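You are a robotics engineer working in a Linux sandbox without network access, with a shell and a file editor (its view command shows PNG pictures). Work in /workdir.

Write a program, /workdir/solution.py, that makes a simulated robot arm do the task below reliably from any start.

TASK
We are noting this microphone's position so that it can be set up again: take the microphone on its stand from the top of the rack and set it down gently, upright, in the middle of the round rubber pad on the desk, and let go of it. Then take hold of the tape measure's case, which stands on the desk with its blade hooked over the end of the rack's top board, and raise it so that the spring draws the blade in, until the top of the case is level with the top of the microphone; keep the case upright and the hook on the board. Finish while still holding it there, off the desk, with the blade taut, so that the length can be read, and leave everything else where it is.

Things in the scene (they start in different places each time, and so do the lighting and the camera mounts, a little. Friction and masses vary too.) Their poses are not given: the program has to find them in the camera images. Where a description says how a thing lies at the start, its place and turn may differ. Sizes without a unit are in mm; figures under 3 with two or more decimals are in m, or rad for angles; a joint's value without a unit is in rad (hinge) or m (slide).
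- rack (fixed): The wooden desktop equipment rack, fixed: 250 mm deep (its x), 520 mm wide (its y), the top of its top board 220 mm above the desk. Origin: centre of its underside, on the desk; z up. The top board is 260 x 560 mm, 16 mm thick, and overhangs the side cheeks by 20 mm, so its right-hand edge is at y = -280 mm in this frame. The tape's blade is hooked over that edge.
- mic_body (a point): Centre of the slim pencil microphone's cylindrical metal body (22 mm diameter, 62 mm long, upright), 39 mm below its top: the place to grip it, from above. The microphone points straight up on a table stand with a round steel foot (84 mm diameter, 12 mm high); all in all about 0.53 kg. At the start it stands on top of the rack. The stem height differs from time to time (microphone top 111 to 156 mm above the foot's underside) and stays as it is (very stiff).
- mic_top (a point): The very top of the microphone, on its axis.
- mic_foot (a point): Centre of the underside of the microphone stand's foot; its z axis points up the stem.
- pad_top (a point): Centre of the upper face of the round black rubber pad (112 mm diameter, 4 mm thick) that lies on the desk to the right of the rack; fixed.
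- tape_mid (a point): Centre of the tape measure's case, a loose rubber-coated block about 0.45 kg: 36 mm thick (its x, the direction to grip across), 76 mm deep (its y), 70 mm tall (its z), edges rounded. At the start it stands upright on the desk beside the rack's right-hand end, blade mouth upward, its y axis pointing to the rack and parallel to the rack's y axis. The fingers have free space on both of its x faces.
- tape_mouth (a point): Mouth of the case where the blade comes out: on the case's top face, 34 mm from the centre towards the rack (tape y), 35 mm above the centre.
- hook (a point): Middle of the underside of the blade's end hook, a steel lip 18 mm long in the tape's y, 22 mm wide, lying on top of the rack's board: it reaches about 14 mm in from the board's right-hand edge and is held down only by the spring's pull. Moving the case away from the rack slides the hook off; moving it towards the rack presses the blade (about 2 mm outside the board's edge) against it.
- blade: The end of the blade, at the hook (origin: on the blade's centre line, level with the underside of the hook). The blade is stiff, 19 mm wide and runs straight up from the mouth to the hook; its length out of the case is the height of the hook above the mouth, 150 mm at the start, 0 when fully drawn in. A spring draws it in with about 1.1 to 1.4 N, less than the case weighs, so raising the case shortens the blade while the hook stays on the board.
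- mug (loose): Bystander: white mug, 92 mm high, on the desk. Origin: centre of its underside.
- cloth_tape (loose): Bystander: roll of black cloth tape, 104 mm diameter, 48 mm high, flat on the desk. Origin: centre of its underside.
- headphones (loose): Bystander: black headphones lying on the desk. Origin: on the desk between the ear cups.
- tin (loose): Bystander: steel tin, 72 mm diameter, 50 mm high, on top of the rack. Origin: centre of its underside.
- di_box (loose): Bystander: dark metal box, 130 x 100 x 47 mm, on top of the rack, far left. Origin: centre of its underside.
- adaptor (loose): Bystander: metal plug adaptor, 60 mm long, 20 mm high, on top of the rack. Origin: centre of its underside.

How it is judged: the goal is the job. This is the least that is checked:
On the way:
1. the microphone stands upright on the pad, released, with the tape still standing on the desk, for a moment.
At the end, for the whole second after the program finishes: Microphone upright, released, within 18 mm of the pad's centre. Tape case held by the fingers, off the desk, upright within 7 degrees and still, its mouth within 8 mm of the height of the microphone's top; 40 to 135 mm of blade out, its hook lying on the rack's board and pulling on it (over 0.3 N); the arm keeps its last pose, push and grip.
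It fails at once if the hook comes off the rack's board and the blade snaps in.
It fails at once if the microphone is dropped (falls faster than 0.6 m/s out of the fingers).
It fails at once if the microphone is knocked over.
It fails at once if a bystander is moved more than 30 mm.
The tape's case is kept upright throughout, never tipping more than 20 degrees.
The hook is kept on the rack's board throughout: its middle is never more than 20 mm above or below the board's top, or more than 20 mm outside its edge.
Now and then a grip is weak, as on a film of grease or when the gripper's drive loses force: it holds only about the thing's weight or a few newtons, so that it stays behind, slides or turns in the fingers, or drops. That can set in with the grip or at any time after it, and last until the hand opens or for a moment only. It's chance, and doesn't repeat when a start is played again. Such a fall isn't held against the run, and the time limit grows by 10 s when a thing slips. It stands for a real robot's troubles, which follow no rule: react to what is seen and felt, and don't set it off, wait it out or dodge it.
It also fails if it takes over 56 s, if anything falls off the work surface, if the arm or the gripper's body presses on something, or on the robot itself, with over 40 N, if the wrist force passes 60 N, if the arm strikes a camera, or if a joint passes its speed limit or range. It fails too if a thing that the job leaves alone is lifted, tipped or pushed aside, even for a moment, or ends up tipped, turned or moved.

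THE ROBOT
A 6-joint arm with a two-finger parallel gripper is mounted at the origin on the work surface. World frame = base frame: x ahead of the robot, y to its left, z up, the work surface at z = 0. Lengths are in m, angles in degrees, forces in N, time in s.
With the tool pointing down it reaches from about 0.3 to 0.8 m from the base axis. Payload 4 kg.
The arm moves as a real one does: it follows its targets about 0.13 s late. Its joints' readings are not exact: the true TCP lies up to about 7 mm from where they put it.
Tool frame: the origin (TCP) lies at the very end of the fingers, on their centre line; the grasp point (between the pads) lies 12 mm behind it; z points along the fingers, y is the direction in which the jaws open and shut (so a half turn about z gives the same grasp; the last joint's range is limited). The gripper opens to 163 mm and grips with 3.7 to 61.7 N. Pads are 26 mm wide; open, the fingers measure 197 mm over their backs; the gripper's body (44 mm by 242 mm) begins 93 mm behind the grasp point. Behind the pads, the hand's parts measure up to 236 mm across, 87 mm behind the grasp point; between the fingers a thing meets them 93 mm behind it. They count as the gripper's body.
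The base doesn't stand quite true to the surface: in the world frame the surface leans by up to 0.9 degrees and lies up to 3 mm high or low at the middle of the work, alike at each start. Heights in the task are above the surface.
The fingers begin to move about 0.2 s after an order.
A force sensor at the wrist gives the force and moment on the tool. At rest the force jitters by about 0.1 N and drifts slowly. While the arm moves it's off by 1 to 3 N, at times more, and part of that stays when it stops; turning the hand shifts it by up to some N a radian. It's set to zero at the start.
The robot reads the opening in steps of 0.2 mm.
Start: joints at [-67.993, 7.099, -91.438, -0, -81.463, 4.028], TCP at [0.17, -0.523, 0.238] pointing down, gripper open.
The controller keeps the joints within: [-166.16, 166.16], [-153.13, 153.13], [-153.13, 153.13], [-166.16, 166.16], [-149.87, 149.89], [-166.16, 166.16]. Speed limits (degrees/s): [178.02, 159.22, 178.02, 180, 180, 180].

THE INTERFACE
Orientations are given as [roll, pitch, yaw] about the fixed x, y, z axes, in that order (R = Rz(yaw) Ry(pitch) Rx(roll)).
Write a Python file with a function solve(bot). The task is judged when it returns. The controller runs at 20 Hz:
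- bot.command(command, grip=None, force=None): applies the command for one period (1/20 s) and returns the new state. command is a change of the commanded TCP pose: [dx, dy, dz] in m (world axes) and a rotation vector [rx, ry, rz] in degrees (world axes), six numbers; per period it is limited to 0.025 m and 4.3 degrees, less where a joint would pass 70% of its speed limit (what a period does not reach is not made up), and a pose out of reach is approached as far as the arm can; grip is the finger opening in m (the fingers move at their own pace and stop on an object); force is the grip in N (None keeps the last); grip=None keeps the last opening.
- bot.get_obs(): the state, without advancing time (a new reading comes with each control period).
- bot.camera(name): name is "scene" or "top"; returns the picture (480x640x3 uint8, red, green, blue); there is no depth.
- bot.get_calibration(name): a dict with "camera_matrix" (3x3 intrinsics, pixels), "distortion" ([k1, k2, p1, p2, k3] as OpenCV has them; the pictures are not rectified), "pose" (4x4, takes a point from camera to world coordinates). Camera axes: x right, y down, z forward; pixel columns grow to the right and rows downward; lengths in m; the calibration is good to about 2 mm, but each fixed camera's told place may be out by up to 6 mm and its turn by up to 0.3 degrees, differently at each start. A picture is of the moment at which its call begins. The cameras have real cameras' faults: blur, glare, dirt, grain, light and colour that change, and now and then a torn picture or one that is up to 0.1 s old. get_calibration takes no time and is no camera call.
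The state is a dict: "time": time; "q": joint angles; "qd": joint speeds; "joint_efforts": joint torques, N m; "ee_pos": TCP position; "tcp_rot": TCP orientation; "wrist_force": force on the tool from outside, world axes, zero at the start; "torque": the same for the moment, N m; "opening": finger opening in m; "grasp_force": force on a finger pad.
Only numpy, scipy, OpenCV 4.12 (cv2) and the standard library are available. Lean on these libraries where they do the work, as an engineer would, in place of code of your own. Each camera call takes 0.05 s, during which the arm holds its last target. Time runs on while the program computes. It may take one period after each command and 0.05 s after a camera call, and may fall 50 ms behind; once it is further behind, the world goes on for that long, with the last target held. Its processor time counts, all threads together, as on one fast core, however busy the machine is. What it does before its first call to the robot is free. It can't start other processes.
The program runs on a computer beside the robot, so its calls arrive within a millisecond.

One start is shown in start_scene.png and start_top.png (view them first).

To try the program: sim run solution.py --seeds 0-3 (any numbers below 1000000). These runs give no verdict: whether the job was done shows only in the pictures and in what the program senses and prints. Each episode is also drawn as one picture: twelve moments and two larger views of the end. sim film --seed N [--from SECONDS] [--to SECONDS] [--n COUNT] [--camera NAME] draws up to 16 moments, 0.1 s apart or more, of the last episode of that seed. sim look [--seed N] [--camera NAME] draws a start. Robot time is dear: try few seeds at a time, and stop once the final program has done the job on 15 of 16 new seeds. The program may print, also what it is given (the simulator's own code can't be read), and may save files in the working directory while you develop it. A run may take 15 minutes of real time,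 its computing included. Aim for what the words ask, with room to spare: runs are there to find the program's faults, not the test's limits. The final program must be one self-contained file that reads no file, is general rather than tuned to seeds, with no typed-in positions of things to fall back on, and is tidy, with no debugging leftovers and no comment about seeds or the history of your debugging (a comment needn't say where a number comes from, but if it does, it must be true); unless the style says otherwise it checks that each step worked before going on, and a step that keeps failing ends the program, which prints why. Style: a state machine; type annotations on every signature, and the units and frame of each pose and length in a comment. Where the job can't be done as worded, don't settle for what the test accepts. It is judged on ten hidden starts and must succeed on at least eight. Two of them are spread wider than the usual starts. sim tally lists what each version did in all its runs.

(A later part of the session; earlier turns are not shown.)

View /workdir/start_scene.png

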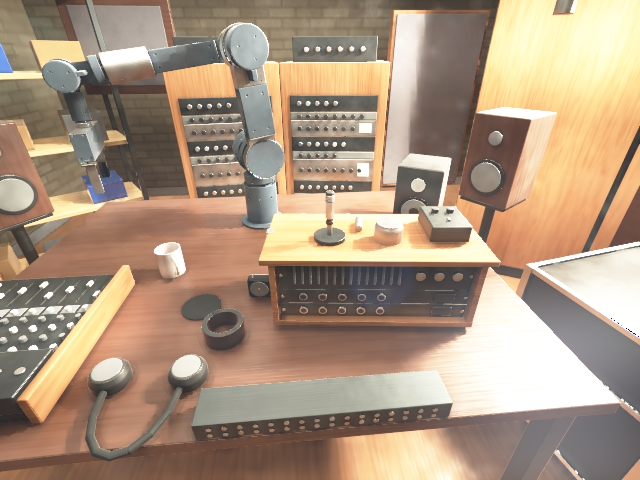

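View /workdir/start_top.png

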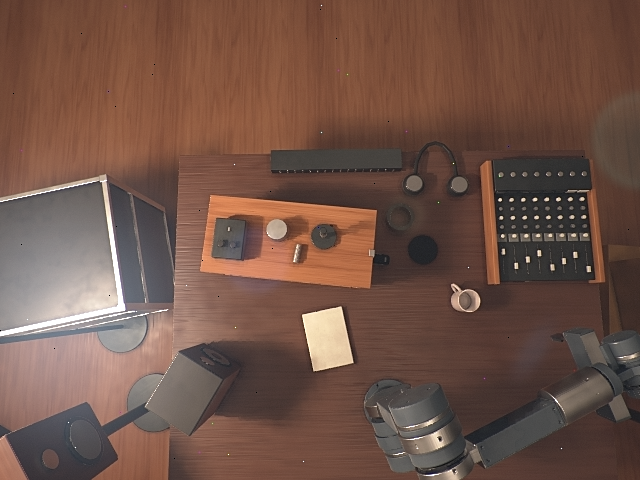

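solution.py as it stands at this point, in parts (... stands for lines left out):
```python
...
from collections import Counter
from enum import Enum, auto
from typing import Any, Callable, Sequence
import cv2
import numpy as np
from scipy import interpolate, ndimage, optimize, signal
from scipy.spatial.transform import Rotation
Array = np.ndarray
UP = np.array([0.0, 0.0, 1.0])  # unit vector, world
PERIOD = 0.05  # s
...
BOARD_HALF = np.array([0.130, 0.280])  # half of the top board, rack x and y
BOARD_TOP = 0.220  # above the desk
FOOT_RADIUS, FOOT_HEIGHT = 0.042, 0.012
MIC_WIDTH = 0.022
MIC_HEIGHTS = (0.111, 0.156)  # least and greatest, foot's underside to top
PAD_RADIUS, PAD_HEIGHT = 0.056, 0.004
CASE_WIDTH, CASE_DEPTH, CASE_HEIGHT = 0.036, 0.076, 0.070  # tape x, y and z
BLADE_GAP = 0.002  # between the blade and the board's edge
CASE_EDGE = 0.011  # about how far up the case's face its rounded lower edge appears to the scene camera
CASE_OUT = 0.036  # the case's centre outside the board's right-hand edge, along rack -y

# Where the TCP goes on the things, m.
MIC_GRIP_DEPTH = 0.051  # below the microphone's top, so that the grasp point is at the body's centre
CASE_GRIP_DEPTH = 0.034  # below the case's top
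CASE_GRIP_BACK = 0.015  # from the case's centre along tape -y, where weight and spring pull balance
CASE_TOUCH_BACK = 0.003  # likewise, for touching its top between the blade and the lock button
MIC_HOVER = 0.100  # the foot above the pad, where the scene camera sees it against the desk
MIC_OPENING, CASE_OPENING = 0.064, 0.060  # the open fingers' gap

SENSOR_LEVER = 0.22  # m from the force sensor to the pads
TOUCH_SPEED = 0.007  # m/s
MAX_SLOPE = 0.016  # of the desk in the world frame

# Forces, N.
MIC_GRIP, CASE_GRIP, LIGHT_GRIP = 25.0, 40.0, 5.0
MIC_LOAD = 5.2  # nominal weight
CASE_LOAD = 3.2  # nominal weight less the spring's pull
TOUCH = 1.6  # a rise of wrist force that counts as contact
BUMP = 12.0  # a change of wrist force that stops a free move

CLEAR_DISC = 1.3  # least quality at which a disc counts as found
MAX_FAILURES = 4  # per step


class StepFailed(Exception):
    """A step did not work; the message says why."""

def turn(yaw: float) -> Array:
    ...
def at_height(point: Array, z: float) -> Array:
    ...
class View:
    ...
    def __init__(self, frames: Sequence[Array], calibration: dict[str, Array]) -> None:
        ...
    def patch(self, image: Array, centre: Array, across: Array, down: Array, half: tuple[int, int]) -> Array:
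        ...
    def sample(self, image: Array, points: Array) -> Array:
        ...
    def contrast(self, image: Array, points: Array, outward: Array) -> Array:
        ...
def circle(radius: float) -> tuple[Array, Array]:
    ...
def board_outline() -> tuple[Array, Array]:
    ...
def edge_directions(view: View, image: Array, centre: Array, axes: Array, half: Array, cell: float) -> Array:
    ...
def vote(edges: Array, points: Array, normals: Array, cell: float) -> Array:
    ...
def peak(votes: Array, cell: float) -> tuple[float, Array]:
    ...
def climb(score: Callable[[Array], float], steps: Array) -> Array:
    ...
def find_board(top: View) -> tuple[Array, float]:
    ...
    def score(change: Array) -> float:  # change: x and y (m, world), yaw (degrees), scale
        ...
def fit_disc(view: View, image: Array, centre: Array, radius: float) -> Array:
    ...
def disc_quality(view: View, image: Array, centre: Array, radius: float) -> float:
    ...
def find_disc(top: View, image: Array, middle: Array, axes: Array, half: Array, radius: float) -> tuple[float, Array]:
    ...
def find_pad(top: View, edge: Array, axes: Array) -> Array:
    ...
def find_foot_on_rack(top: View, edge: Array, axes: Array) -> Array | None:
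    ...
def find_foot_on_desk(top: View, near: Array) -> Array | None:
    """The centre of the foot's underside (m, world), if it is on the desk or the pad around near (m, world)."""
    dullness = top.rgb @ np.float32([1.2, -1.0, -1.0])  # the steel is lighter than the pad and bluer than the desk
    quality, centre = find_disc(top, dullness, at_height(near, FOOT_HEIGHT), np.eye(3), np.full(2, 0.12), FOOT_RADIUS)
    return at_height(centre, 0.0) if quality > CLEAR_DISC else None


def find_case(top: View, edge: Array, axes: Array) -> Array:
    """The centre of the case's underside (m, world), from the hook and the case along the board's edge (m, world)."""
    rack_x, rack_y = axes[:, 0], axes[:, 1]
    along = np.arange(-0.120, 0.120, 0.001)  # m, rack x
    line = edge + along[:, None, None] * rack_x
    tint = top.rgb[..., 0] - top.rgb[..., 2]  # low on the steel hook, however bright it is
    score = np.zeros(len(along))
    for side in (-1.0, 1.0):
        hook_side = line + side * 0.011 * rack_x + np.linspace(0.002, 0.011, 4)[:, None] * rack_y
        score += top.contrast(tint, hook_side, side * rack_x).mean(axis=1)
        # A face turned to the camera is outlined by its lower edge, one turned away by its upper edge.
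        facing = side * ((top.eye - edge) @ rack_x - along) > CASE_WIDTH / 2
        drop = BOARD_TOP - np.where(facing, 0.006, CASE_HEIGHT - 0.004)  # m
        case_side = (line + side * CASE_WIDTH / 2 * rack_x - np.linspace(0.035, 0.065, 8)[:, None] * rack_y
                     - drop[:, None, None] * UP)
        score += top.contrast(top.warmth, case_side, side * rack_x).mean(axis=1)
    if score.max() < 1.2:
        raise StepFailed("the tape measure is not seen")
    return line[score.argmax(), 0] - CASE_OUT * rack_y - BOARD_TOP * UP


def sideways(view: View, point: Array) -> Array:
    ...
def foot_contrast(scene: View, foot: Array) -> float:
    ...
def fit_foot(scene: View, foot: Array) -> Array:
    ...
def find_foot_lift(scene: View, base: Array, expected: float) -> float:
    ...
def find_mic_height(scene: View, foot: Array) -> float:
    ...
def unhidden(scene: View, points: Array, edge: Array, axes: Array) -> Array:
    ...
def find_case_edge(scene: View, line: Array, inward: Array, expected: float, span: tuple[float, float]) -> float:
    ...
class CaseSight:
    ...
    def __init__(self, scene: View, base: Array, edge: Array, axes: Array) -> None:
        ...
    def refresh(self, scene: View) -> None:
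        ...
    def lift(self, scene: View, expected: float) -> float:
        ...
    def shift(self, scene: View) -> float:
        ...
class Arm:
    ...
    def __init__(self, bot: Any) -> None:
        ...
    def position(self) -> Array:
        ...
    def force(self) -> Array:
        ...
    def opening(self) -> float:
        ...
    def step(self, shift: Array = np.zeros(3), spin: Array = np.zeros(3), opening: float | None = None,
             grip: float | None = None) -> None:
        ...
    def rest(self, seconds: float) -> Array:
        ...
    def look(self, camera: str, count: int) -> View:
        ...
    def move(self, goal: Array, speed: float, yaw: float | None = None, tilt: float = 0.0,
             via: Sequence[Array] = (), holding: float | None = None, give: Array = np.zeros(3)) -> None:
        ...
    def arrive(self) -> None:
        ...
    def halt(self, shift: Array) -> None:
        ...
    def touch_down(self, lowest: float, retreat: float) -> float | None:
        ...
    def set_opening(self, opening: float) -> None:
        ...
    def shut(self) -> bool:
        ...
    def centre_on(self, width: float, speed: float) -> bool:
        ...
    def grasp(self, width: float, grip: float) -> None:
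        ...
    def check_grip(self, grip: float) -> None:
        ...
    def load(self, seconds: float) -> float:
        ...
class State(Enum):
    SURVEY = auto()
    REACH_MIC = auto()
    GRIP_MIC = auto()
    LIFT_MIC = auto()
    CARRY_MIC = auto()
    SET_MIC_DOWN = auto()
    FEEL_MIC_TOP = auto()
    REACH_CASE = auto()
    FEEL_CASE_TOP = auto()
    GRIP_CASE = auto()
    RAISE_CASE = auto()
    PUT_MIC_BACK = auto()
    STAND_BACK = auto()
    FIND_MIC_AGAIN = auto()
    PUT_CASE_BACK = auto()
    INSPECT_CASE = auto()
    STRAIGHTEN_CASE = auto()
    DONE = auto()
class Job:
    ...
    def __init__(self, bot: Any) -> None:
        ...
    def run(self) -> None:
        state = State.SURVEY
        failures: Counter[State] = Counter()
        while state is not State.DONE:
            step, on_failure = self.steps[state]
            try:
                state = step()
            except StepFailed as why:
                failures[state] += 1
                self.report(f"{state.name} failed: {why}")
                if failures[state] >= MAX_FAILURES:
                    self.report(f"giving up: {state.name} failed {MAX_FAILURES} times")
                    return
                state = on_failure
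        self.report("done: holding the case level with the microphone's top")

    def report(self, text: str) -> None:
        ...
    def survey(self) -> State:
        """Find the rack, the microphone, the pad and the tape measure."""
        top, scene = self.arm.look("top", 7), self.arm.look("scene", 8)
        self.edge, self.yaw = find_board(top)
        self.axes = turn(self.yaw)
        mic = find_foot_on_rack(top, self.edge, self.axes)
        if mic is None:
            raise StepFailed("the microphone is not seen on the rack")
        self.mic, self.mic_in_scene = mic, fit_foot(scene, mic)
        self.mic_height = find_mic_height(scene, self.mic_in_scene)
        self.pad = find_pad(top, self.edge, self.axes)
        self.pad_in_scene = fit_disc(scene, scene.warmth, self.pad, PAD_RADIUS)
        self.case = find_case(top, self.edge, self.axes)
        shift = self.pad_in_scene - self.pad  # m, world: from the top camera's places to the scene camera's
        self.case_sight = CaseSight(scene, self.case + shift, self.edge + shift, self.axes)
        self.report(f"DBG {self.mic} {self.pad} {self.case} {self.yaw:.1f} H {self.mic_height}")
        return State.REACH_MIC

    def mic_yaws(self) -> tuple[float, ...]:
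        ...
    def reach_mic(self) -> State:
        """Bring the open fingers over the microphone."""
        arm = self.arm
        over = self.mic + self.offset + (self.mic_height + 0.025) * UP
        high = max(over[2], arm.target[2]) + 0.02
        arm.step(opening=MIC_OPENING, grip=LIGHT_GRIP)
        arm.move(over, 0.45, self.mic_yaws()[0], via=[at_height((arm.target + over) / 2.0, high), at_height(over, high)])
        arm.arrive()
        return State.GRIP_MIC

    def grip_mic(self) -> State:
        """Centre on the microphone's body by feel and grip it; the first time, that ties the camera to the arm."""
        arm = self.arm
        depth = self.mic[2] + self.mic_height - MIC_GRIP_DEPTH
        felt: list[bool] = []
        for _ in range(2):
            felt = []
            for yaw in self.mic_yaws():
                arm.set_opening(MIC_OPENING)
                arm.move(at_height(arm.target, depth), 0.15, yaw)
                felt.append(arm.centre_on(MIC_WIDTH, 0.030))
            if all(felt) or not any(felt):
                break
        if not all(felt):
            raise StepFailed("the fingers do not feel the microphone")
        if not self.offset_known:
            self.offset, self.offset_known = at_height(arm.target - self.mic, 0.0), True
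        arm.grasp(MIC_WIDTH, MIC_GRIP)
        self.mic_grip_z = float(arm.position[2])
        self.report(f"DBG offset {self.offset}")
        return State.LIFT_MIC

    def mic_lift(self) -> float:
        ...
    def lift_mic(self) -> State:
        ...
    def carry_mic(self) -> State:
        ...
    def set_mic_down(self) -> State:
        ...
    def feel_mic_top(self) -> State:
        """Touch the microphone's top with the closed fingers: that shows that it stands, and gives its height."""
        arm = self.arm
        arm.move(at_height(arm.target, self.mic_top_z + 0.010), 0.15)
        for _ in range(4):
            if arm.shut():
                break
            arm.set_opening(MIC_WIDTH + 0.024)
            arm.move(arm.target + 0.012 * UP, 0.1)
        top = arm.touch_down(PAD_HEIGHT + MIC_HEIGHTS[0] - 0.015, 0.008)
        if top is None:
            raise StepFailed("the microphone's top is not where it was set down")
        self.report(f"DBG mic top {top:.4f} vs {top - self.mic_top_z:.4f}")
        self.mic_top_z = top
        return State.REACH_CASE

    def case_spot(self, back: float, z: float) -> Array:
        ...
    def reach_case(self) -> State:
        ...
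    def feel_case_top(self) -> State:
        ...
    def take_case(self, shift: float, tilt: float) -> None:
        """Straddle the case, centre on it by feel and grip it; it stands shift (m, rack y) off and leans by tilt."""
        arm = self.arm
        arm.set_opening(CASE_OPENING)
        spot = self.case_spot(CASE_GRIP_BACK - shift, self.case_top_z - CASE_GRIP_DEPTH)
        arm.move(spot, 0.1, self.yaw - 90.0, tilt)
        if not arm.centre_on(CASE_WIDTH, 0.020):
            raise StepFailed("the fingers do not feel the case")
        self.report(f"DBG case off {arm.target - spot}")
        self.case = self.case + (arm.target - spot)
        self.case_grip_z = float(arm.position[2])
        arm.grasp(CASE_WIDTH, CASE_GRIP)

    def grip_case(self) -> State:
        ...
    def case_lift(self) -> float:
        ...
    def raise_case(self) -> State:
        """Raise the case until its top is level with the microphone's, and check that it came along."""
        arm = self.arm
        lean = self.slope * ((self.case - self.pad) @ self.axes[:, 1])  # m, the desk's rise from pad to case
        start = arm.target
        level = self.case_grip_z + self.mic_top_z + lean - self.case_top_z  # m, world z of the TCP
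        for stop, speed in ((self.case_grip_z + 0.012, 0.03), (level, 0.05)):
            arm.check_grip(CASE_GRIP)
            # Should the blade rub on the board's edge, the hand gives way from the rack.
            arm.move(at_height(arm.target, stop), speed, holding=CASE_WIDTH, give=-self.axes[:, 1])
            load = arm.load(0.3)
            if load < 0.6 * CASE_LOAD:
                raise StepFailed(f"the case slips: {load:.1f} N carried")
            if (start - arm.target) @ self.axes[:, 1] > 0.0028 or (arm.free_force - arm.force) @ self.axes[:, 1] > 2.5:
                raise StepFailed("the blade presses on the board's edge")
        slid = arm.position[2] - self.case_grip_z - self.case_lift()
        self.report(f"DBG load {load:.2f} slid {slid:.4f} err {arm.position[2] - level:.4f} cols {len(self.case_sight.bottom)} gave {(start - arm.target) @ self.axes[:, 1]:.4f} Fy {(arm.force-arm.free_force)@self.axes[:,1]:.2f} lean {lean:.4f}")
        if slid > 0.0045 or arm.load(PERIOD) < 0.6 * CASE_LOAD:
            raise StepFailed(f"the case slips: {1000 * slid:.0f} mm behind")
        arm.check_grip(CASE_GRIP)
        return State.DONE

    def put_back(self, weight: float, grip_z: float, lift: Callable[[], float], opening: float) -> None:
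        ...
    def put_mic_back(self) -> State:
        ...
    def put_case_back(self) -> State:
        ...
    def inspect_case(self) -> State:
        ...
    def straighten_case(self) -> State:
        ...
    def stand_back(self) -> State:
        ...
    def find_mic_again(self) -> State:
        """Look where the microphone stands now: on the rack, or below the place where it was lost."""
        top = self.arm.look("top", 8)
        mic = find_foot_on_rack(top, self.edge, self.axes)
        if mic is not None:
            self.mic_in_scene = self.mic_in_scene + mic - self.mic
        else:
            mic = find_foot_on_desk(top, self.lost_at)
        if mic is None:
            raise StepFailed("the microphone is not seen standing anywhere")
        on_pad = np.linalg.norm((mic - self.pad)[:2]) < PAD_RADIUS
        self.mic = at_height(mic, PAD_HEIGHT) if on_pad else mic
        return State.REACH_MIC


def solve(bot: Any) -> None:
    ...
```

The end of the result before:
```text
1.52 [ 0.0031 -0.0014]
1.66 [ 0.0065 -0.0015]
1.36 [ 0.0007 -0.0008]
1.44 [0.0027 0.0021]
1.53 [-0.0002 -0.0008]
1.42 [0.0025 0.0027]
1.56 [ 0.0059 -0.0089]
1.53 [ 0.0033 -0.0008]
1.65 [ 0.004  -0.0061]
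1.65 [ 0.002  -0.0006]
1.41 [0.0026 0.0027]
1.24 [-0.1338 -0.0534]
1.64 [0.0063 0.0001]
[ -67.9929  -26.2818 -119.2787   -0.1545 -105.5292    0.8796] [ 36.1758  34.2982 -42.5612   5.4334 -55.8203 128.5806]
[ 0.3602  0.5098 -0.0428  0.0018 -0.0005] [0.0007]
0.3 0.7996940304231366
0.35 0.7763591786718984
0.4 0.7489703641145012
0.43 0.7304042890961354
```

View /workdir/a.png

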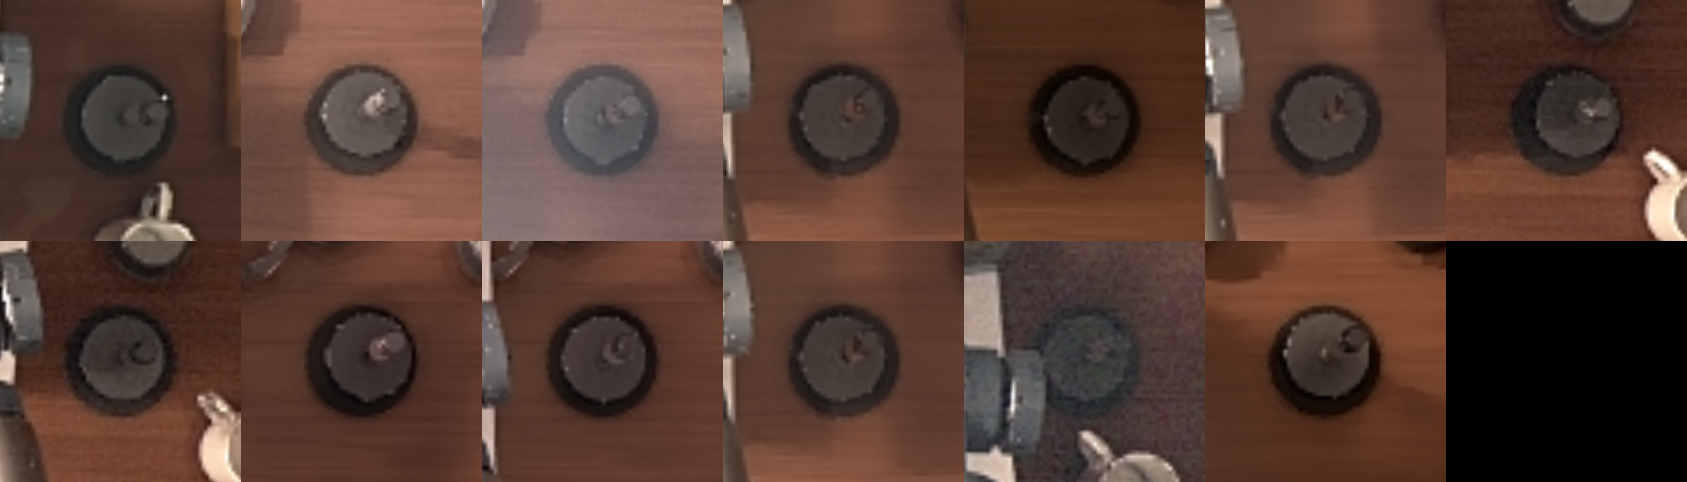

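```bash
cd /workdir; python3 - <<'E'
import re
s=open('solution.py').read()
def rep(a,b):
    global s
    assert a in s,a
    s=s.replace(a,b)
def between(a,b,new):
    global s
    i=s.index(a);j=s.index(b,i);s=s[:i]+new+s[j:]
s=re.sub(r'^ *self\.report\(f"DBG.*\n','',s,flags=re.M)
between("    quality, centre = find_disc(top, dullness","\n\ndef find_case(",'''    for half, least in ((0.12, CLEAR_DISC), (0.03, FAINT_DISC)):  # a faint one counts only right below near
        quality, centre = find_disc(top, dullness, at_height(near, FOOT_HEIGHT), np.eye(3), np.full(2, half), FOOT_RADIUS)
        if quality > least:
            return at_height(centre, 0.0)
    return None
''')
rep("CLEAR_DISC = 1.3  # least quality at which a disc counts as found","CLEAR_DISC, FAINT_DISC = 1.3, 0.9  # least qualities at which a disc counts as found")
rep("0.064, 0.060","0.064, 0.068");rep("centre_on(CASE_WIDTH, 0.020)","centre_on(CASE_WIDTH, 0.022)")
rep("SENSOR_LEVER =","REACH_CENTRE, REACH = np.array([0.0, 0.0, -0.043]), 0.855  # m, world: the ball the TCP reaches pointing down\nSENSOR_LEVER =")
rep('''        high = max(over[2], arm.target[2]) + 0.02
''','''        # Where that is out of reach, stop short: the fingers then pass either side of it as they come down.
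        over -= 1.3 * max(np.linalg.norm(over - REACH_CENTRE) - REACH, 0.0) * self.axes[:, 0]
        high = max(over[2], arm.target[2]) + 0.02
''')
between("        depth = self.mic[2]","        if not all(felt):",'''        spot = self.mic + self.offset + (self.mic_height - MIC_GRIP_DEPTH) * UP
        felt: list[bool] = []
        for _ in range(2):  # a miss one way is tried again once the hand is centred the other way
            felt = []
            for yaw in self.mic_yaws():
                arm.set_opening(MIC_OPENING)
                arm.move(spot, 0.15, yaw)
                felt.append(arm.centre_on(MIC_WIDTH, 0.030))
                spot = arm.target
            if all(felt) or not any(felt):
                break
''')
rep('''        self.mic_grip_z = float(arm.position[2])
        return''','''        self.mic_grip_z = float(arm.position[2])
        self.mic_spot = arm.target
        return''') if False else None
rep('''        self.report("done: holding the case level with the microphone's top")\n''','')
rep('''        arm.check_grip(CASE_GRIP)
        return State.DONE''','''        arm.check_grip(CASE_GRIP)
        self.report(f"done: case raised {1000 * (arm.position[2] - self.case_grip_z):.0f} mm, "
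                    f"{1000 * (arm.position[2] - level):+.1f} mm from level by the arm, "
                    f"{1000 * slid:+.1f} mm behind the hand by sight, {load:.1f} N carried")
        return State.DONE''')
rep('''        self.mic_top_z = top
''','''        self.mic_top_z = top
        self.report(f"the microphone stands on the pad, its top at z = {1000 * top:.0f} mm")
''')
rep('''        return State.REACH_MIC

    def mic_yaws''','''        self.report(f"rack, pad, tape measure and microphone found; it looks {1000 * self.mic_height:.0f} mm tall")
        return State.REACH_MIC

    def mic_yaws''')
rep("leans by tilt.","leans by tilt (degrees).")
open('solution.py','w').write(s)
E
cat solution.py; awk 'length>120{print FILENAME": "FNR": "length}' solution.py
```

```text
"""Set the microphone on its pad, then hold the tape measure's case level with the microphone's top.

The cameras give every place to within about a centimetre; light touches with the fingers do the rest.
Units: m, degrees, N, s. Points and vectors are in the world (base) frame unless a comment says otherwise.
"""
from collections import Counter
from enum import Enum, auto
from typing import Any, Callable, Sequence

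import cv2
import numpy as np
from scipy import interpolate, ndimage, optimize, signal
from scipy.spatial.transform import Rotation

Array = np.ndarray
UP = np.array([0.0, 0.0, 1.0])  # unit vector, world
PERIOD = 0.05  # s

# Sizes of the things, m.
BOARD_HALF = np.array([0.130, 0.280])  # half of the top board, rack x and y
BOARD_TOP = 0.220  # above the desk
FOOT_RADIUS, FOOT_HEIGHT = 0.042, 0.012
MIC_WIDTH = 0.022
MIC_HEIGHTS = (0.111, 0.156)  # least and greatest, foot's underside to top
PAD_RADIUS, PAD_HEIGHT = 0.056, 0.004
CASE_WIDTH, CASE_DEPTH, CASE_HEIGHT = 0.036, 0.076, 0.070  # tape x, y and z
BLADE_GAP = 0.002  # between the blade and the board's edge
CASE_EDGE = 0.011  # about how far up the case's face its rounded lower edge appears to the scene camera
CASE_OUT = 0.036  # the case's centre outside the board's right-hand edge, along rack -y

# Where the TCP goes on the things, m.
MIC_GRIP_DEPTH = 0.051  # below the microphone's top, so that the grasp point is at the body's centre
CASE_GRIP_DEPTH = 0.034  # below the case's top
CASE_GRIP_BACK = 0.015  # from the case's centre along tape -y, where weight and spring pull balance
CASE_TOUCH_BACK = 0.003  # likewise, for touching its top between the blade and the lock button
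MIC_HOVER = 0.100  # the foot above the pad, where the scene camera sees it against the desk
MIC_OPENING, CASE_OPENING = 0.064, 0.068  # the open fingers' gap

REACH_CENTRE, REACH = np.array([0.0, 0.0, -0.043]), 0.855  # m, world: the ball the TCP reaches pointing down
SENSOR_LEVER = 0.22  # m from the force sensor to the pads
TOUCH_SPEED = 0.007  # m/s
MAX_SLOPE = 0.016  # of the desk in the world frame

# Forces, N.
MIC_GRIP, CASE_GRIP, LIGHT_GRIP = 25.0, 40.0, 5.0
MIC_LOAD = 5.2  # nominal weight
CASE_LOAD = 3.2  # nominal weight less the spring's pull
TOUCH = 1.6  # a rise of wrist force that counts as contact
BUMP = 12.0  # a change of wrist force that stops a free move

CLEAR_DISC, FAINT_DISC = 1.3, 0.9  # least qualities at which a disc counts as found
MAX_FAILURES = 4  # per step


class StepFailed(Exception):
    """A step did not work; the message says why."""


def turn(yaw: float) -> Array:
    """Rotation matrix for yaw (degrees about world z); its columns are the turned axes."""
    return Rotation.from_euler("z", yaw, degrees=True).as_matrix()


def at_height(point: Array, z: float) -> Array:
    """The point (m, world) moved to world height z (m)."""
    return np.array([point[0], point[1], z])


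# ---------------------------------------------------------------- vision

class View:
    """One camera's picture, averaged over several frames and addressed by world points."""

    def __init__(self, frames: Sequence[Array], calibration: dict[str, Array]) -> None:
        # Leaving out each pixel's extremes removes torn frames.
        self.rgb = np.sort(np.array(frames), axis=0)[1:-1].mean(axis=0, dtype=np.float32)
        self.brightness = self.rgb @ np.float32([1.0, 1.0, 0.0])
        self.warmth = self.rgb @ np.float32([1.0, 0.4, -0.5])  # high on wood, low on black and grey things
        self.matrix = calibration["camera_matrix"]
        self.distortion = calibration["distortion"]
        self.rotation = calibration["pose"][:3, :3].T  # world axes to camera axes
        self.eye = calibration["pose"][:3, 3]  # m, world

    def patch(self, image: Array, centre: Array, across: Array, down: Array, half: tuple[int, int]) -> Array:
        """The image on a plane: centre and the steps per column and row in m, world; half size in cells."""
        corner = centre - half[0] * across - half[1] * down
        to_camera = self.rotation @ np.column_stack([across, down, corner - self.eye])
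        maps = cv2.initUndistortRectifyMap(self.matrix, self.distortion, np.linalg.inv(to_camera), np.eye(3),
                                           (2 * half[0] + 1, 2 * half[1] + 1), cv2.CV_32FC1)
        return cv2.remap(image, *maps, cv2.INTER_LINEAR, borderMode=cv2.BORDER_REPLICATE)

    def sample(self, image: Array, points: Array) -> Array:
        """The image's values where the points (..., 3; m, world) appear."""
        local = (points.reshape(-1, 3) - self.eye) @ self.rotation.T
        pixels = cv2.projectPoints(local, np.zeros(3), np.zeros(3), self.matrix, self.distortion)[0][:, 0]
        return ndimage.map_coordinates(image, pixels.T[::-1], order=1, mode="nearest").reshape(points.shape[:-1])

    def contrast(self, image: Array, points: Array, outward: Array) -> Array:
        """Compressed rise of the image across an outline: points in m and unit normals, world."""
        reach = 0.0035 * outward  # m
        inner, outer = self.sample(image, np.array([points - reach, points + reach]))
        return np.arcsinh((outer - inner) / 15.0)


def circle(radius: float) -> tuple[Array, Array]:
    """Points (m, from the centre) and outward normals of a level circle of the radius (m)."""
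    angles = np.linspace(0.0, 2.0 * np.pi, 72, endpoint=False)
    normals = np.column_stack([np.cos(angles), np.sin(angles), np.zeros(len(angles))])
    return radius * normals, normals


def board_outline() -> tuple[Array, Array]:
    """Points (m, from the board's centre) and outward normals of the top board's edge, rack axes."""
    sides = np.array([[1.0, 0, 0], [0, 1, 0], [-1, 0, 0], [0, -1, 0]])
    normals = np.repeat(sides, 40, axis=0)
    along = np.tile(np.linspace(-0.95, 0.95, 40), 4)[:, None] * np.cross(UP, normals)
    return (normals + along) * np.append(BOARD_HALF, 0.0), normals


def edge_directions(view: View, image: Array, centre: Array, axes: Array, half: Array, cell: float) -> Array:
    """Near-unit gradients of the image on a level plane: centre (m, world), half size (m, in axes), cell (m)."""
    cells = (int(half[0] / cell), int(half[1] / cell))
    plane = cv2.GaussianBlur(view.patch(image, centre, cell * axes[:, 0], cell * axes[:, 1], cells), (0, 0), 1.0)
    gradient = np.dstack([cv2.Sobel(plane, cv2.CV_32F, 1, 0), cv2.Sobel(plane, cv2.CV_32F, 0, 1)]) / 8.0
    return gradient / (np.linalg.norm(gradient, axis=2, keepdims=True) + 1.0)


def vote(edges: Array, points: Array, normals: Array, cell: float) -> Array:
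    """How well (-1 to 1) an outline (m, in the plane's axes) fits the edges when centred on each cell (m)."""
    index = np.rint(points[:, :2] / cell).astype(int)
    wide, high = np.abs(index).max(axis=0)
    kernel = np.zeros((2 * high + 1, 2 * wide + 1, 2), np.float32)
    np.add.at(kernel, (index[:, 1] + high, index[:, 0] + wide), normals[:, :2] / len(points))
    padded = cv2.copyMakeBorder(edges, high, high, wide, wide, cv2.BORDER_CONSTANT)
    return cv2.matchTemplate(padded, kernel, cv2.TM_CCORR)


def peak(votes: Array, cell: float) -> tuple[float, Array]:
    """The best vote and its place (m from the plane's centre, in the plane's axes); cell in m."""
    _, best, _, where = cv2.minMaxLoc(votes)
    return best, np.append((np.array(where) - np.array(votes.shape[::-1]) // 2) * cell, 0.0)


def climb(score: Callable[[Array], float], steps: Array) -> Array:
    """The nearest maximum of score, starting from zero with the given step for each argument."""
    count = len(steps)
    options = {"initial_simplex": np.vstack([np.zeros(count), np.eye(count)]), "xatol": 0.05, "fatol": 0.01}
    return optimize.minimize(lambda x: -score(x * steps), np.zeros(count), method="Nelder-Mead", options=options).x * steps


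def find_board(top: View) -> tuple[Array, float]:
    """The middle of the board's right-hand top edge (m, world) and the rack's yaw (degrees)."""
    middle, half, cell = np.array([0.5, 0.1, BOARD_TOP]), np.array([0.45, 0.8]), 0.005  # m: all the arm reaches
    edges = edge_directions(top, top.brightness, middle, np.eye(3), half, cell)
    points, normals = board_outline()
    quality, shift, yaw = max(((*peak(vote(edges, points @ turn(yaw).T, -normals @ turn(yaw).T, cell), cell), yaw)
                               for yaw in np.arange(-30.0, 30.1, 1.5)), key=lambda found: found[0])
    if quality < 0.6:
        raise StepFailed("the rack's board is not seen")

    def score(change: Array) -> float:  # change: x and y (m, world), yaw (degrees), scale
        axes = turn(yaw + change[2])
        outline = middle + shift + [change[0], change[1], 0.0] + (1.0 + change[3]) * points @ axes.T
        return -top.contrast(top.brightness, outline, normals @ axes.T).mean()

    dx, dy, dyaw, scale = climb(score, np.array([0.003, 0.003, 0.7, 0.005]))
    return middle + shift + [dx, dy, 0.0] - (1.0 + scale) * BOARD_HALF[1] * turn(yaw + dyaw)[:, 1], yaw + dyaw


def fit_disc(view: View, image: Array, centre: Array, radius: float) -> Array:
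    """The centre (m, world) of the level disc of the radius (m), dark in the image, nearest to the given centre."""
    points, normals = circle(radius)
    shift = climb(lambda d: view.contrast(image, centre + np.append(d, 0.0) + points, normals).mean(),
                  np.array([0.003, 0.003]))
    return centre + np.append(shift, 0.0)


def disc_quality(view: View, image: Array, centre: Array, radius: float) -> float:
    """Near 1 where a disc (m, world) is dark all over and ends at its radius; rings and smaller discs score low."""
    points, normals = circle(radius)
    rings = np.array([0.45 * points, 0.7 * points, points - 0.003 * normals, points + 0.004 * normals])
    values = view.sample(image, centre + rings)
    spread = np.median(np.abs(values[3] - np.median(values[:3])))
    return float(np.clip((values[3] - values[:3].max(axis=0)) / (spread + 5.0), -1.0, 1.0).mean())


def find_disc(top: View, image: Array, middle: Array, axes: Array, half: Array, radius: float) -> tuple[float, Array]:
    """Quality (up to 2) and centre (m, world) of the best dark disc within half (m, in axes) of middle (m, world)."""
    cell = 0.003  # m
    votes = vote(edge_directions(top, image, middle, axes, half + radius, cell), *circle(radius), cell)
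    found = []
    for _ in range(4):
        fit, shift = peak(votes, cell)
        cv2.circle(votes, cv2.minMaxLoc(votes)[3], 10, 0.0, -1)
        centre = fit_disc(top, image, middle + axes @ shift, radius)
        found.append((fit + disc_quality(top, image, centre, radius), centre))
    return max(found, key=lambda candidate: candidate[0])


def find_pad(top: View, edge: Array, axes: Array) -> Array:
    """The centre of the pad's upper face (m, world), on the desk beyond the board's right-hand edge (m, world)."""
    middle = at_height(edge - 0.27 * axes[:, 1], PAD_HEIGHT)
    quality, centre = find_disc(top, top.warmth, middle, axes, np.array([0.25, 0.19]), PAD_RADIUS)
    if quality < CLEAR_DISC:
        raise StepFailed("the pad is not seen")
    return centre


def find_foot_on_rack(top: View, edge: Array, axes: Array) -> Array | None:
    """The centre of the foot's underside (m, world), if it is on the board that ends at edge (m, world)."""
    middle = edge + BOARD_HALF[1] * axes[:, 1] + 0.010 * UP
    quality, centre = find_disc(top, top.warmth, middle, axes, BOARD_HALF - 0.02, FOOT_RADIUS)
    return at_height(centre, BOARD_TOP) if quality > CLEAR_DISC else None


def find_foot_on_desk(top: View, near: Array) -> Array | None:
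    """The centre of the foot's underside (m, world), if it is on the desk or the pad around near (m, world)."""
    dullness = top.rgb @ np.float32([1.2, -1.0, -1.0])  # the steel is lighter than the pad and bluer than the desk
    for half, least in ((0.12, CLEAR_DISC), (0.03, FAINT_DISC)):  # a faint one counts only right below near
        quality, centre = find_disc(top, dullness, at_height(near, FOOT_HEIGHT), np.eye(3), np.full(2, half), FOOT_RADIUS)
        if quality > least:
            return at_height(centre, 0.0)
    return None


def find_case(top: View, edge: Array, axes: Array) -> Array:
    """The centre of the case's underside (m, world), from the hook and the case along the board's edge (m, world)."""
    rack_x, rack_y = axes[:, 0], axes[:, 1]
    along = np.arange(-0.120, 0.120, 0.001)  # m, rack x
    line = edge + along[:, None, None] * rack_x
    tint = top.rgb[..., 0] - top.rgb[..., 2]  # low on the steel hook, however bright it is
    score = np.zeros(len(along))
    for side in (-1.0, 1.0):
        hook_side = line + side * 0.011 * rack_x + np.linspace(0.002, 0.011, 4)[:, None] * rack_y
        score += top.contrast(tint, hook_side, side * rack_x).mean(axis=1)
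        # A face turned to the camera is outlined by its lower edge, one turned away by its upper edge.
        facing = side * ((top.eye - edge) @ rack_x - along) > CASE_WIDTH / 2
        drop = BOARD_TOP - np.where(facing, 0.006, CASE_HEIGHT - 0.004)  # m
        case_side = (line + side * CASE_WIDTH / 2 * rack_x - np.linspace(0.035, 0.065, 8)[:, None] * rack_y
                     - drop[:, None, None] * UP)
        score += top.contrast(top.warmth, case_side, side * rack_x).mean(axis=1)
    if score.max() < 1.2:
        raise StepFailed("the tape measure is not seen")
    return line[score.argmax(), 0] - CASE_OUT * rack_y - BOARD_TOP * UP


def sideways(view: View, point: Array) -> Array:
    """The level unit vector (world) square to the line of sight to the point (m, world)."""
    across = np.cross(UP, view.eye - point)
    return across / np.linalg.norm(across)


def foot_contrast(scene: View, foot: Array) -> float:
    """How clearly the slanted outline of the stand's foot shows, for its underside's centre at foot (m, world)."""
    points, normals = circle(FOOT_RADIUS)
    far = normals @ (scene.eye - foot) < 0.0  # the far side is outlined by its upper edge
    sight = (foot - scene.eye) / np.linalg.norm(foot - scene.eye)
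    outward = np.cross(sight, np.cross(UP, normals))
    outward *= np.sign(np.sum(outward * normals, axis=1, keepdims=True)) / np.linalg.norm(outward, axis=1, keepdims=True)
    return float(scene.contrast(scene.warmth, foot + points + np.outer(far, FOOT_HEIGHT * UP), outward).mean())


def fit_foot(scene: View, foot: Array) -> Array:
    """Where (m, world) the scene camera sees the centre of the foot's underside that is near foot (m, world)."""
    shift = climb(lambda d: foot_contrast(scene, foot + np.append(d, 0.0)), np.array([0.006, 0.004]))
    return foot + np.append(shift, 0.0)


def find_foot_lift(scene: View, base: Array, expected: float) -> float:
    """The foot's height (m) above base (m, world, as scene sees it); it may hang lower than expected (m)."""
    lifts = np.arange(max(expected - MIC_GRIP_DEPTH, -0.004), expected + 0.010, 0.001)
    across = sideways(scene, base)
    scores = [max(foot_contrast(scene, base + lift * UP + side * across) for side in (-0.003, 0.0, 0.003))
< truncated lines 274-581 >
...self.inspect_case, State.STRAIGHTEN_CASE),
            State.STRAIGHTEN_CASE: (self.straighten_case, State.INSPECT_CASE),
        }

    def run(self) -> None:
        state = State.SURVEY
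        failures: Counter[State] = Counter()
        while state is not State.DONE:
            step, on_failure = self.steps[state]
            try:
                state = step()
            except StepFailed as why:
                failures[state] += 1
                self.report(f"{state.name} failed: {why}")
                if failures[state] >= MAX_FAILURES:
                    self.report(f"giving up: {state.name} failed {MAX_FAILURES} times")
                    return
                state = on_failure

    def report(self, text: str) -> None:
        print(f"{self.arm.state['time']:5.1f} s  {text}")

    def survey(self) -> State:
        """Find the rack, the microphone, the pad and the tape measure."""
        top, scene = self.arm.look("top", 7), self.arm.look("scene", 8)
        self.edge, self.yaw = find_board(top)
        self.axes = turn(self.yaw)
        mic = find_foot_on_rack(top, self.edge, self.axes)
        if mic is None:
            raise StepFailed("the microphone is not seen on the rack")
        self.mic, self.mic_in_scene = mic, fit_foot(scene, mic)
        self.mic_height = find_mic_height(scene, self.mic_in_scene)
        self.pad = find_pad(top, self.edge, self.axes)
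        self.pad_in_scene = fit_disc(scene, scene.warmth, self.pad, PAD_RADIUS)
        self.case = find_case(top, self.edge, self.axes)
        shift = self.pad_in_scene - self.pad  # m, world: from the top camera's places to the scene camera's
        self.case_sight = CaseSight(scene, self.case + shift, self.edge + shift, self.axes)
        self.report(f"rack, pad, tape measure and microphone found; it looks {1000 * self.mic_height:.0f} mm tall")
        return State.REACH_MIC

    def mic_yaws(self) -> tuple[float, ...]:
        """The hand's yaws (degrees, world) for feeling the microphone: jaws along the rack if need be, then across."""
        return (self.yaw - 90.0,) if self.offset_known else (self.yaw, self.yaw - 90.0)

    def reach_mic(self) -> State:
        """Bring the open fingers over the microphone."""
        arm = self.arm
        over = self.mic + self.offset + (self.mic_height + 0.025) * UP
        # Where that is out of reach, stop short: the fingers then pass either side of it as they come down.
        over -= 1.3 * max(np.linalg.norm(over - REACH_CENTRE) - REACH, 0.0) * self.axes[:, 0]
        high = max(over[2], arm.target[2]) + 0.02
        arm.step(opening=MIC_OPENING, grip=LIGHT_GRIP)
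        arm.move(over, 0.45, self.mic_yaws()[0], via=[at_height((arm.target + over) / 2.0, high), at_height(over, high)])
        arm.arrive()
        return State.GRIP_MIC

    def grip_mic(self) -> State:
        """Centre on the microphone's body by feel and grip it; the first time, that ties the camera to the arm."""
        arm = self.arm
        spot = self.mic + self.offset + (self.mic_height - MIC_GRIP_DEPTH) * UP
        felt: list[bool] = []
        for _ in range(2):  # a miss one way is tried again once the hand is centred the other way
            felt = []
            for yaw in self.mic_yaws():
                arm.set_opening(MIC_OPENING)
                arm.move(spot, 0.15, yaw)
                felt.append(arm.centre_on(MIC_WIDTH, 0.030))
                spot = arm.target
            if all(felt) or not any(felt):
                break
        if not all(felt):
            raise StepFailed("the fingers do not feel the microphone")
        if not self.offset_known:
            self.offset, self.offset_known = at_height(arm.target - self.mic, 0.0), True
        arm.grasp(MIC_WIDTH, MIC_GRIP)
        self.mic_grip_z = float(arm.position[2])
        return State.LIFT_MIC

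    def mic_lift(self) -> float:
        """How far (m) the foot is above where it stood: by sight on the rack, where it shows clearly."""
        lift = float(self.arm.position[2] - self.mic_grip_z)
        if self.mic[2] < BOARD_TOP:
            return lift
        return find_foot_lift(self.arm.look("scene", 3), self.mic_in_scene, lift)

    def lift_mic(self) -> State:
        """Lift the microphone a little, and check by weight and by sight that it came along."""
        arm = self.arm
        arm.check_grip(MIC_GRIP)
        arm.move(arm.target + 0.025 * UP, 0.08, holding=MIC_WIDTH)
        load = arm.load(0.3)
        slid = arm.position[2] - self.mic_grip_z - self.mic_lift()
        if load < 0.6 * MIC_LOAD or slid > 0.005:
            raise StepFailed(f"the microphone slips: {load:.1f} N carried, {1000 * slid:.0f} mm behind")
        arm.check_grip(MIC_GRIP)
        return State.CARRY_MIC

    def carry_mic(self) -> State:
        """Carry the microphone past the rack's edge and down to a little above the pad."""
        arm = self.arm
        hover = at_height(self.pad + self.offset, self.mic_grip_z + self.pad[2] - self.mic[2] + MIC_HOVER)
        corner = at_height(hover, max(arm.target[2] + 0.02, hover[2]))
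        if self.mic[2] < BOARD_TOP:  # first rise clear of the things on the desk
            arm.move(at_height(arm.target, corner[2]), 0.2, holding=MIC_WIDTH)
        arm.move(hover, 0.3, via=[at_height(arm.target, corner[2]), corner, corner], holding=MIC_WIDTH)
        arm.arrive()
        return State.SET_MIC_DOWN

    def set_mic_down(self) -> State:
        """Lower the microphone until the pad takes its weight, and let go."""
        arm = self.arm
        rigid = self.mic_grip_z + self.pad[2] - self.mic[2]  # m, world z of the landing if nothing has slid
        seen = find_foot_lift(arm.look("scene", 3), self.pad_in_scene, arm.position[2] - rigid)
        arm.move(at_height(arm.target, max(rigid + 0.003, arm.position[2] - seen + 0.009)), 0.12, holding=MIC_WIDTH)
        if arm.load(0.2) < 0.6 * MIC_LOAD:  # it has slid down on to the pad by itself
            landing = rigid
        else:
            landing = arm.touch_down(rigid - 0.015, 0.001)
        if landing is None or arm.opening < MIC_WIDTH - 0.008:
            raise StepFailed("the microphone did not land on the pad in the fingers")
        arm.set_opening(MIC_WIDTH + 0.024)
        if self.mic[2] == BOARD_TOP:
            slope = (rigid - landing) / ((self.mic - self.pad) @ self.axes[:, 1])
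            self.slope = slope if abs(slope) < MAX_SLOPE else 0.0
        self.mic_top_z = min(landing, rigid) + MIC_GRIP_DEPTH
        return State.FEEL_MIC_TOP

    def feel_mic_top(self) -> State:
        """Touch the microphone's top with the closed fingers: that shows that it stands, and gives its height."""
        arm = self.arm
        arm.move(at_height(arm.target, self.mic_top_z + 0.010), 0.15)
        for _ in range(4):
            if arm.shut():
                break
            arm.set_opening(MIC_WIDTH + 0.024)
            arm.move(arm.target + 0.012 * UP, 0.1)
        top = arm.touch_down(PAD_HEIGHT + MIC_HEIGHTS[0] - 0.015, 0.008)
        if top is None:
            raise StepFailed("the microphone's top is not where it was set down")
        self.mic_top_z = top
        self.report(f"the microphone stands on the pad, its top at z = {1000 * top:.0f} mm")
        return State.REACH_CASE

    def case_spot(self, back: float, z: float) -> Array:
        """The TCP (m, world) over the case, back (m) from its centre along tape -y, at world height z (m)."""
        return at_height(self.case + self.offset - back * self.axes[:, 1], z)

    def reach_case(self) -> State:
        """Go up from the microphone and down beside the blade, to just above the case."""
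        arm = self.arm
        high = self.mic_top_z + 0.06
        arm.move(self.case_spot(CASE_TOUCH_BACK, CASE_HEIGHT + 0.010), 0.2,
                 via=[at_height(arm.target, high), self.case_spot(0.03, high)])
        arm.arrive()
        return State.FEEL_CASE_TOP

    def feel_case_top(self) -> State:
        """Touch the case's top with the closed fingers."""
        top = self.arm.touch_down(CASE_HEIGHT - 0.018, 0.008)
        if top is None:
            self.arm.move(self.case_spot(CASE_TOUCH_BACK, CASE_HEIGHT + 0.010), 0.1)
            raise StepFailed("the fingers do not feel the case's top")
        self.case_top_z = top
        self.case_sight.refresh(self.arm.look("scene", 6))
        return State.GRIP_CASE

    def take_case(self, shift: float, tilt: float) -> None:
        """Straddle the case, centre on it by feel and grip it; it stands shift (m, rack y) off and leans by tilt (degrees)."""
        arm = self.arm
        arm.set_opening(CASE_OPENING)
        spot = self.case_spot(CASE_GRIP_BACK - shift, self.case_top_z - CASE_GRIP_DEPTH)
        arm.move(spot, 0.1, self.yaw - 90.0, tilt)
        if not arm.centre_on(CASE_WIDTH, 0.022):
            raise StepFailed("the fingers do not feel the case")
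        self.case = self.case + (arm.target - spot)
        self.case_grip_z = float(arm.position[2])
        arm.grasp(CASE_WIDTH, CASE_GRIP)

    def grip_case(self) -> State:
        """Grip the upright case."""
        self.take_case(self.case_shift, 0.0)
        self.case_grip_z = float(self.arm.position[2])
        return State.RAISE_CASE

    def case_lift(self) -> float:
        """How far (m) the case is above the desk, by sight."""
        return self.case_sight.lift(self.arm.look("scene", 6), self.arm.position[2] - self.case_grip_z)

    def raise_case(self) -> State:
        """Raise the case until its top is level with the microphone's, and check that it came along."""
        arm = self.arm
        lean = self.slope * ((self.case - self.pad) @ self.axes[:, 1])  # m, the desk's rise from pad to case
        start = arm.target
        level = self.case_grip_z + self.mic_top_z + lean - self.case_top_z  # m, world z of the TCP
        for stop, speed in ((self.case_grip_z + 0.012, 0.03), (level, 0.05)):
            arm.check_grip(CASE_GRIP)
            # Should the blade rub on the board's edge, the hand gives way from the rack.
            arm.move(at_height(arm.target, stop), speed, holding=CASE_WIDTH, give=-self.axes[:, 1])
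            load = arm.load(0.3)
            if load < 0.6 * CASE_LOAD:
                raise StepFailed(f"the case slips: {load:.1f} N carried")
            if (start - arm.target) @ self.axes[:, 1] > 0.0028 or (arm.free_force - arm.force) @ self.axes[:, 1] > 2.5:
                raise StepFailed("the blade presses on the board's edge")
        slid = arm.position[2] - self.case_grip_z - self.case_lift()
        if slid > 0.0045 or arm.load(PERIOD) < 0.6 * CASE_LOAD:
            raise StepFailed(f"the case slips: {1000 * slid:.0f} mm behind")
        arm.check_grip(CASE_GRIP)
        self.report(f"done: case raised {1000 * (arm.position[2] - self.case_grip_z):.0f} mm, "
                    f"{1000 * (arm.position[2] - level):+.1f} mm from level by the arm, "
                    f"{1000 * slid:+.1f} mm behind the hand by sight, {load:.1f} N carried")
        return State.DONE

    def put_back(self, weight: float, grip_z: float, lift: Callable[[], float], opening: float) -> None:
        """If a thing of the weight (N) still hangs, lower it to grip_z (m, world z); then open to opening (m)."""
        arm = self.arm
        if arm.load(0.15) > 0.6 * weight and arm.position[2] > grip_z + 0.002:
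            arm.move(arm.target - max(lift() - 0.006, 0.0) * UP, 0.06)
            if arm.load(0.15) > 0.6 * weight:
                arm.touch_down(grip_z - 0.004, 0.001)
        arm.set_opening(opening)

    def put_mic_back(self) -> State:
        """Stand a slipping microphone down again for a new grip."""
        self.put_back(MIC_LOAD, self.mic_grip_z, self.mic_lift, MIC_OPENING)
        return State.GRIP_MIC

    def put_case_back(self) -> State:
        """Stand a slipping case down again for a new grip."""
        self.put_back(CASE_LOAD, self.case_grip_z, self.case_lift, CASE_OPENING)
        return State.INSPECT_CASE

    def inspect_case(self) -> State:
        """Look how the case stands: after a fall it tends to be nearer the rack, propped up askew by its blade."""
        arm = self.arm
        arm.set_opening(CASE_OPENING)
        arm.move(self.case_spot(CASE_GRIP_BACK, self.case_top_z + 0.005), 0.15, self.yaw - 90.0)
        scene = arm.look("scene", 7)
        self.case_shift = self.case_sight.shift(scene)
        if self.case_shift > BLADE_GAP + 0.0025:
            raise StepFailed(f"the case stands {1000 * self.case_shift:.0f} mm too near the rack and leans")
        self.case_sight.refresh(scene)
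        return State.GRIP_CASE

    def straighten_case(self) -> State:
        """Swing a leaning case about its hook, back to upright where it stood at the start, and let go."""
        arm = self.arm
        tilt = np.degrees((self.case_shift - BLADE_GAP) / (BOARD_TOP - CASE_HEIGHT / 2))
        self.take_case(self.case_shift, tilt)
        arm.move(arm.target + 0.005 * UP, 0.03, give=-self.axes[:, 1])
        arm.move(self.case_spot(CASE_GRIP_BACK, arm.target[2]), 0.03, self.yaw - 90.0, holding=CASE_WIDTH)
        if arm.load(0.15) > 0.6 * CASE_LOAD:
            arm.touch_down(self.case_grip_z - 0.008, 0.001)
        return State.INSPECT_CASE

    def stand_back(self) -> State:
        """After losing the microphone, open the fingers and take the arm out of the top camera's way."""
        arm = self.arm
        if arm.opening > MIC_WIDTH - 0.008 and arm.state["grasp_force"] > 1.0 and arm.load(0.2) > 0.6 * MIC_LOAD:
            return State.CARRY_MIC  # it is still in the fingers
        self.lost_at = arm.position - self.offset
        arm.set_opening(MIC_OPENING)
        over_rack = (self.lost_at - self.edge) @ self.axes[:, 1] > -0.05
        clear = BOARD_TOP + (self.mic_height + 0.03 if over_rack else 0.06)
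        arm.move(at_height(arm.target, max(clear, arm.target[2])), 0.3)
        aside = turn(-35.0) @ at_height(self.pad, 0.0)
        arm.move(at_height(0.45 * aside / np.linalg.norm(aside), arm.target[2]), 0.45)
        return State.FIND_MIC_AGAIN

    def find_mic_again(self) -> State:
        """Look where the microphone stands now: on the rack, or below the place where it was lost."""
        top = self.arm.look("top", 8)
        mic = find_foot_on_rack(top, self.edge, self.axes)
        if mic is not None:
            self.mic_in_scene = self.mic_in_scene + mic - self.mic
        else:
            mic = find_foot_on_desk(top, self.lost_at)
        if mic is None:
            raise StepFailed("the microphone is not seen standing anywhere")
        on_pad = np.linalg.norm((mic - self.pad)[:2]) < PAD_RADIUS
        self.mic = at_height(mic, PAD_HEIGHT) if on_pad else mic
        return State.REACH_MIC


def solve(bot: Any) -> None:
    Job(bot).run()
solution.py: 148: 123
solution.py: 220: 122
solution.py: 259: 121
solution.py: 316: 121
solution.py: 633: 121
solution.py: 748: 127
```

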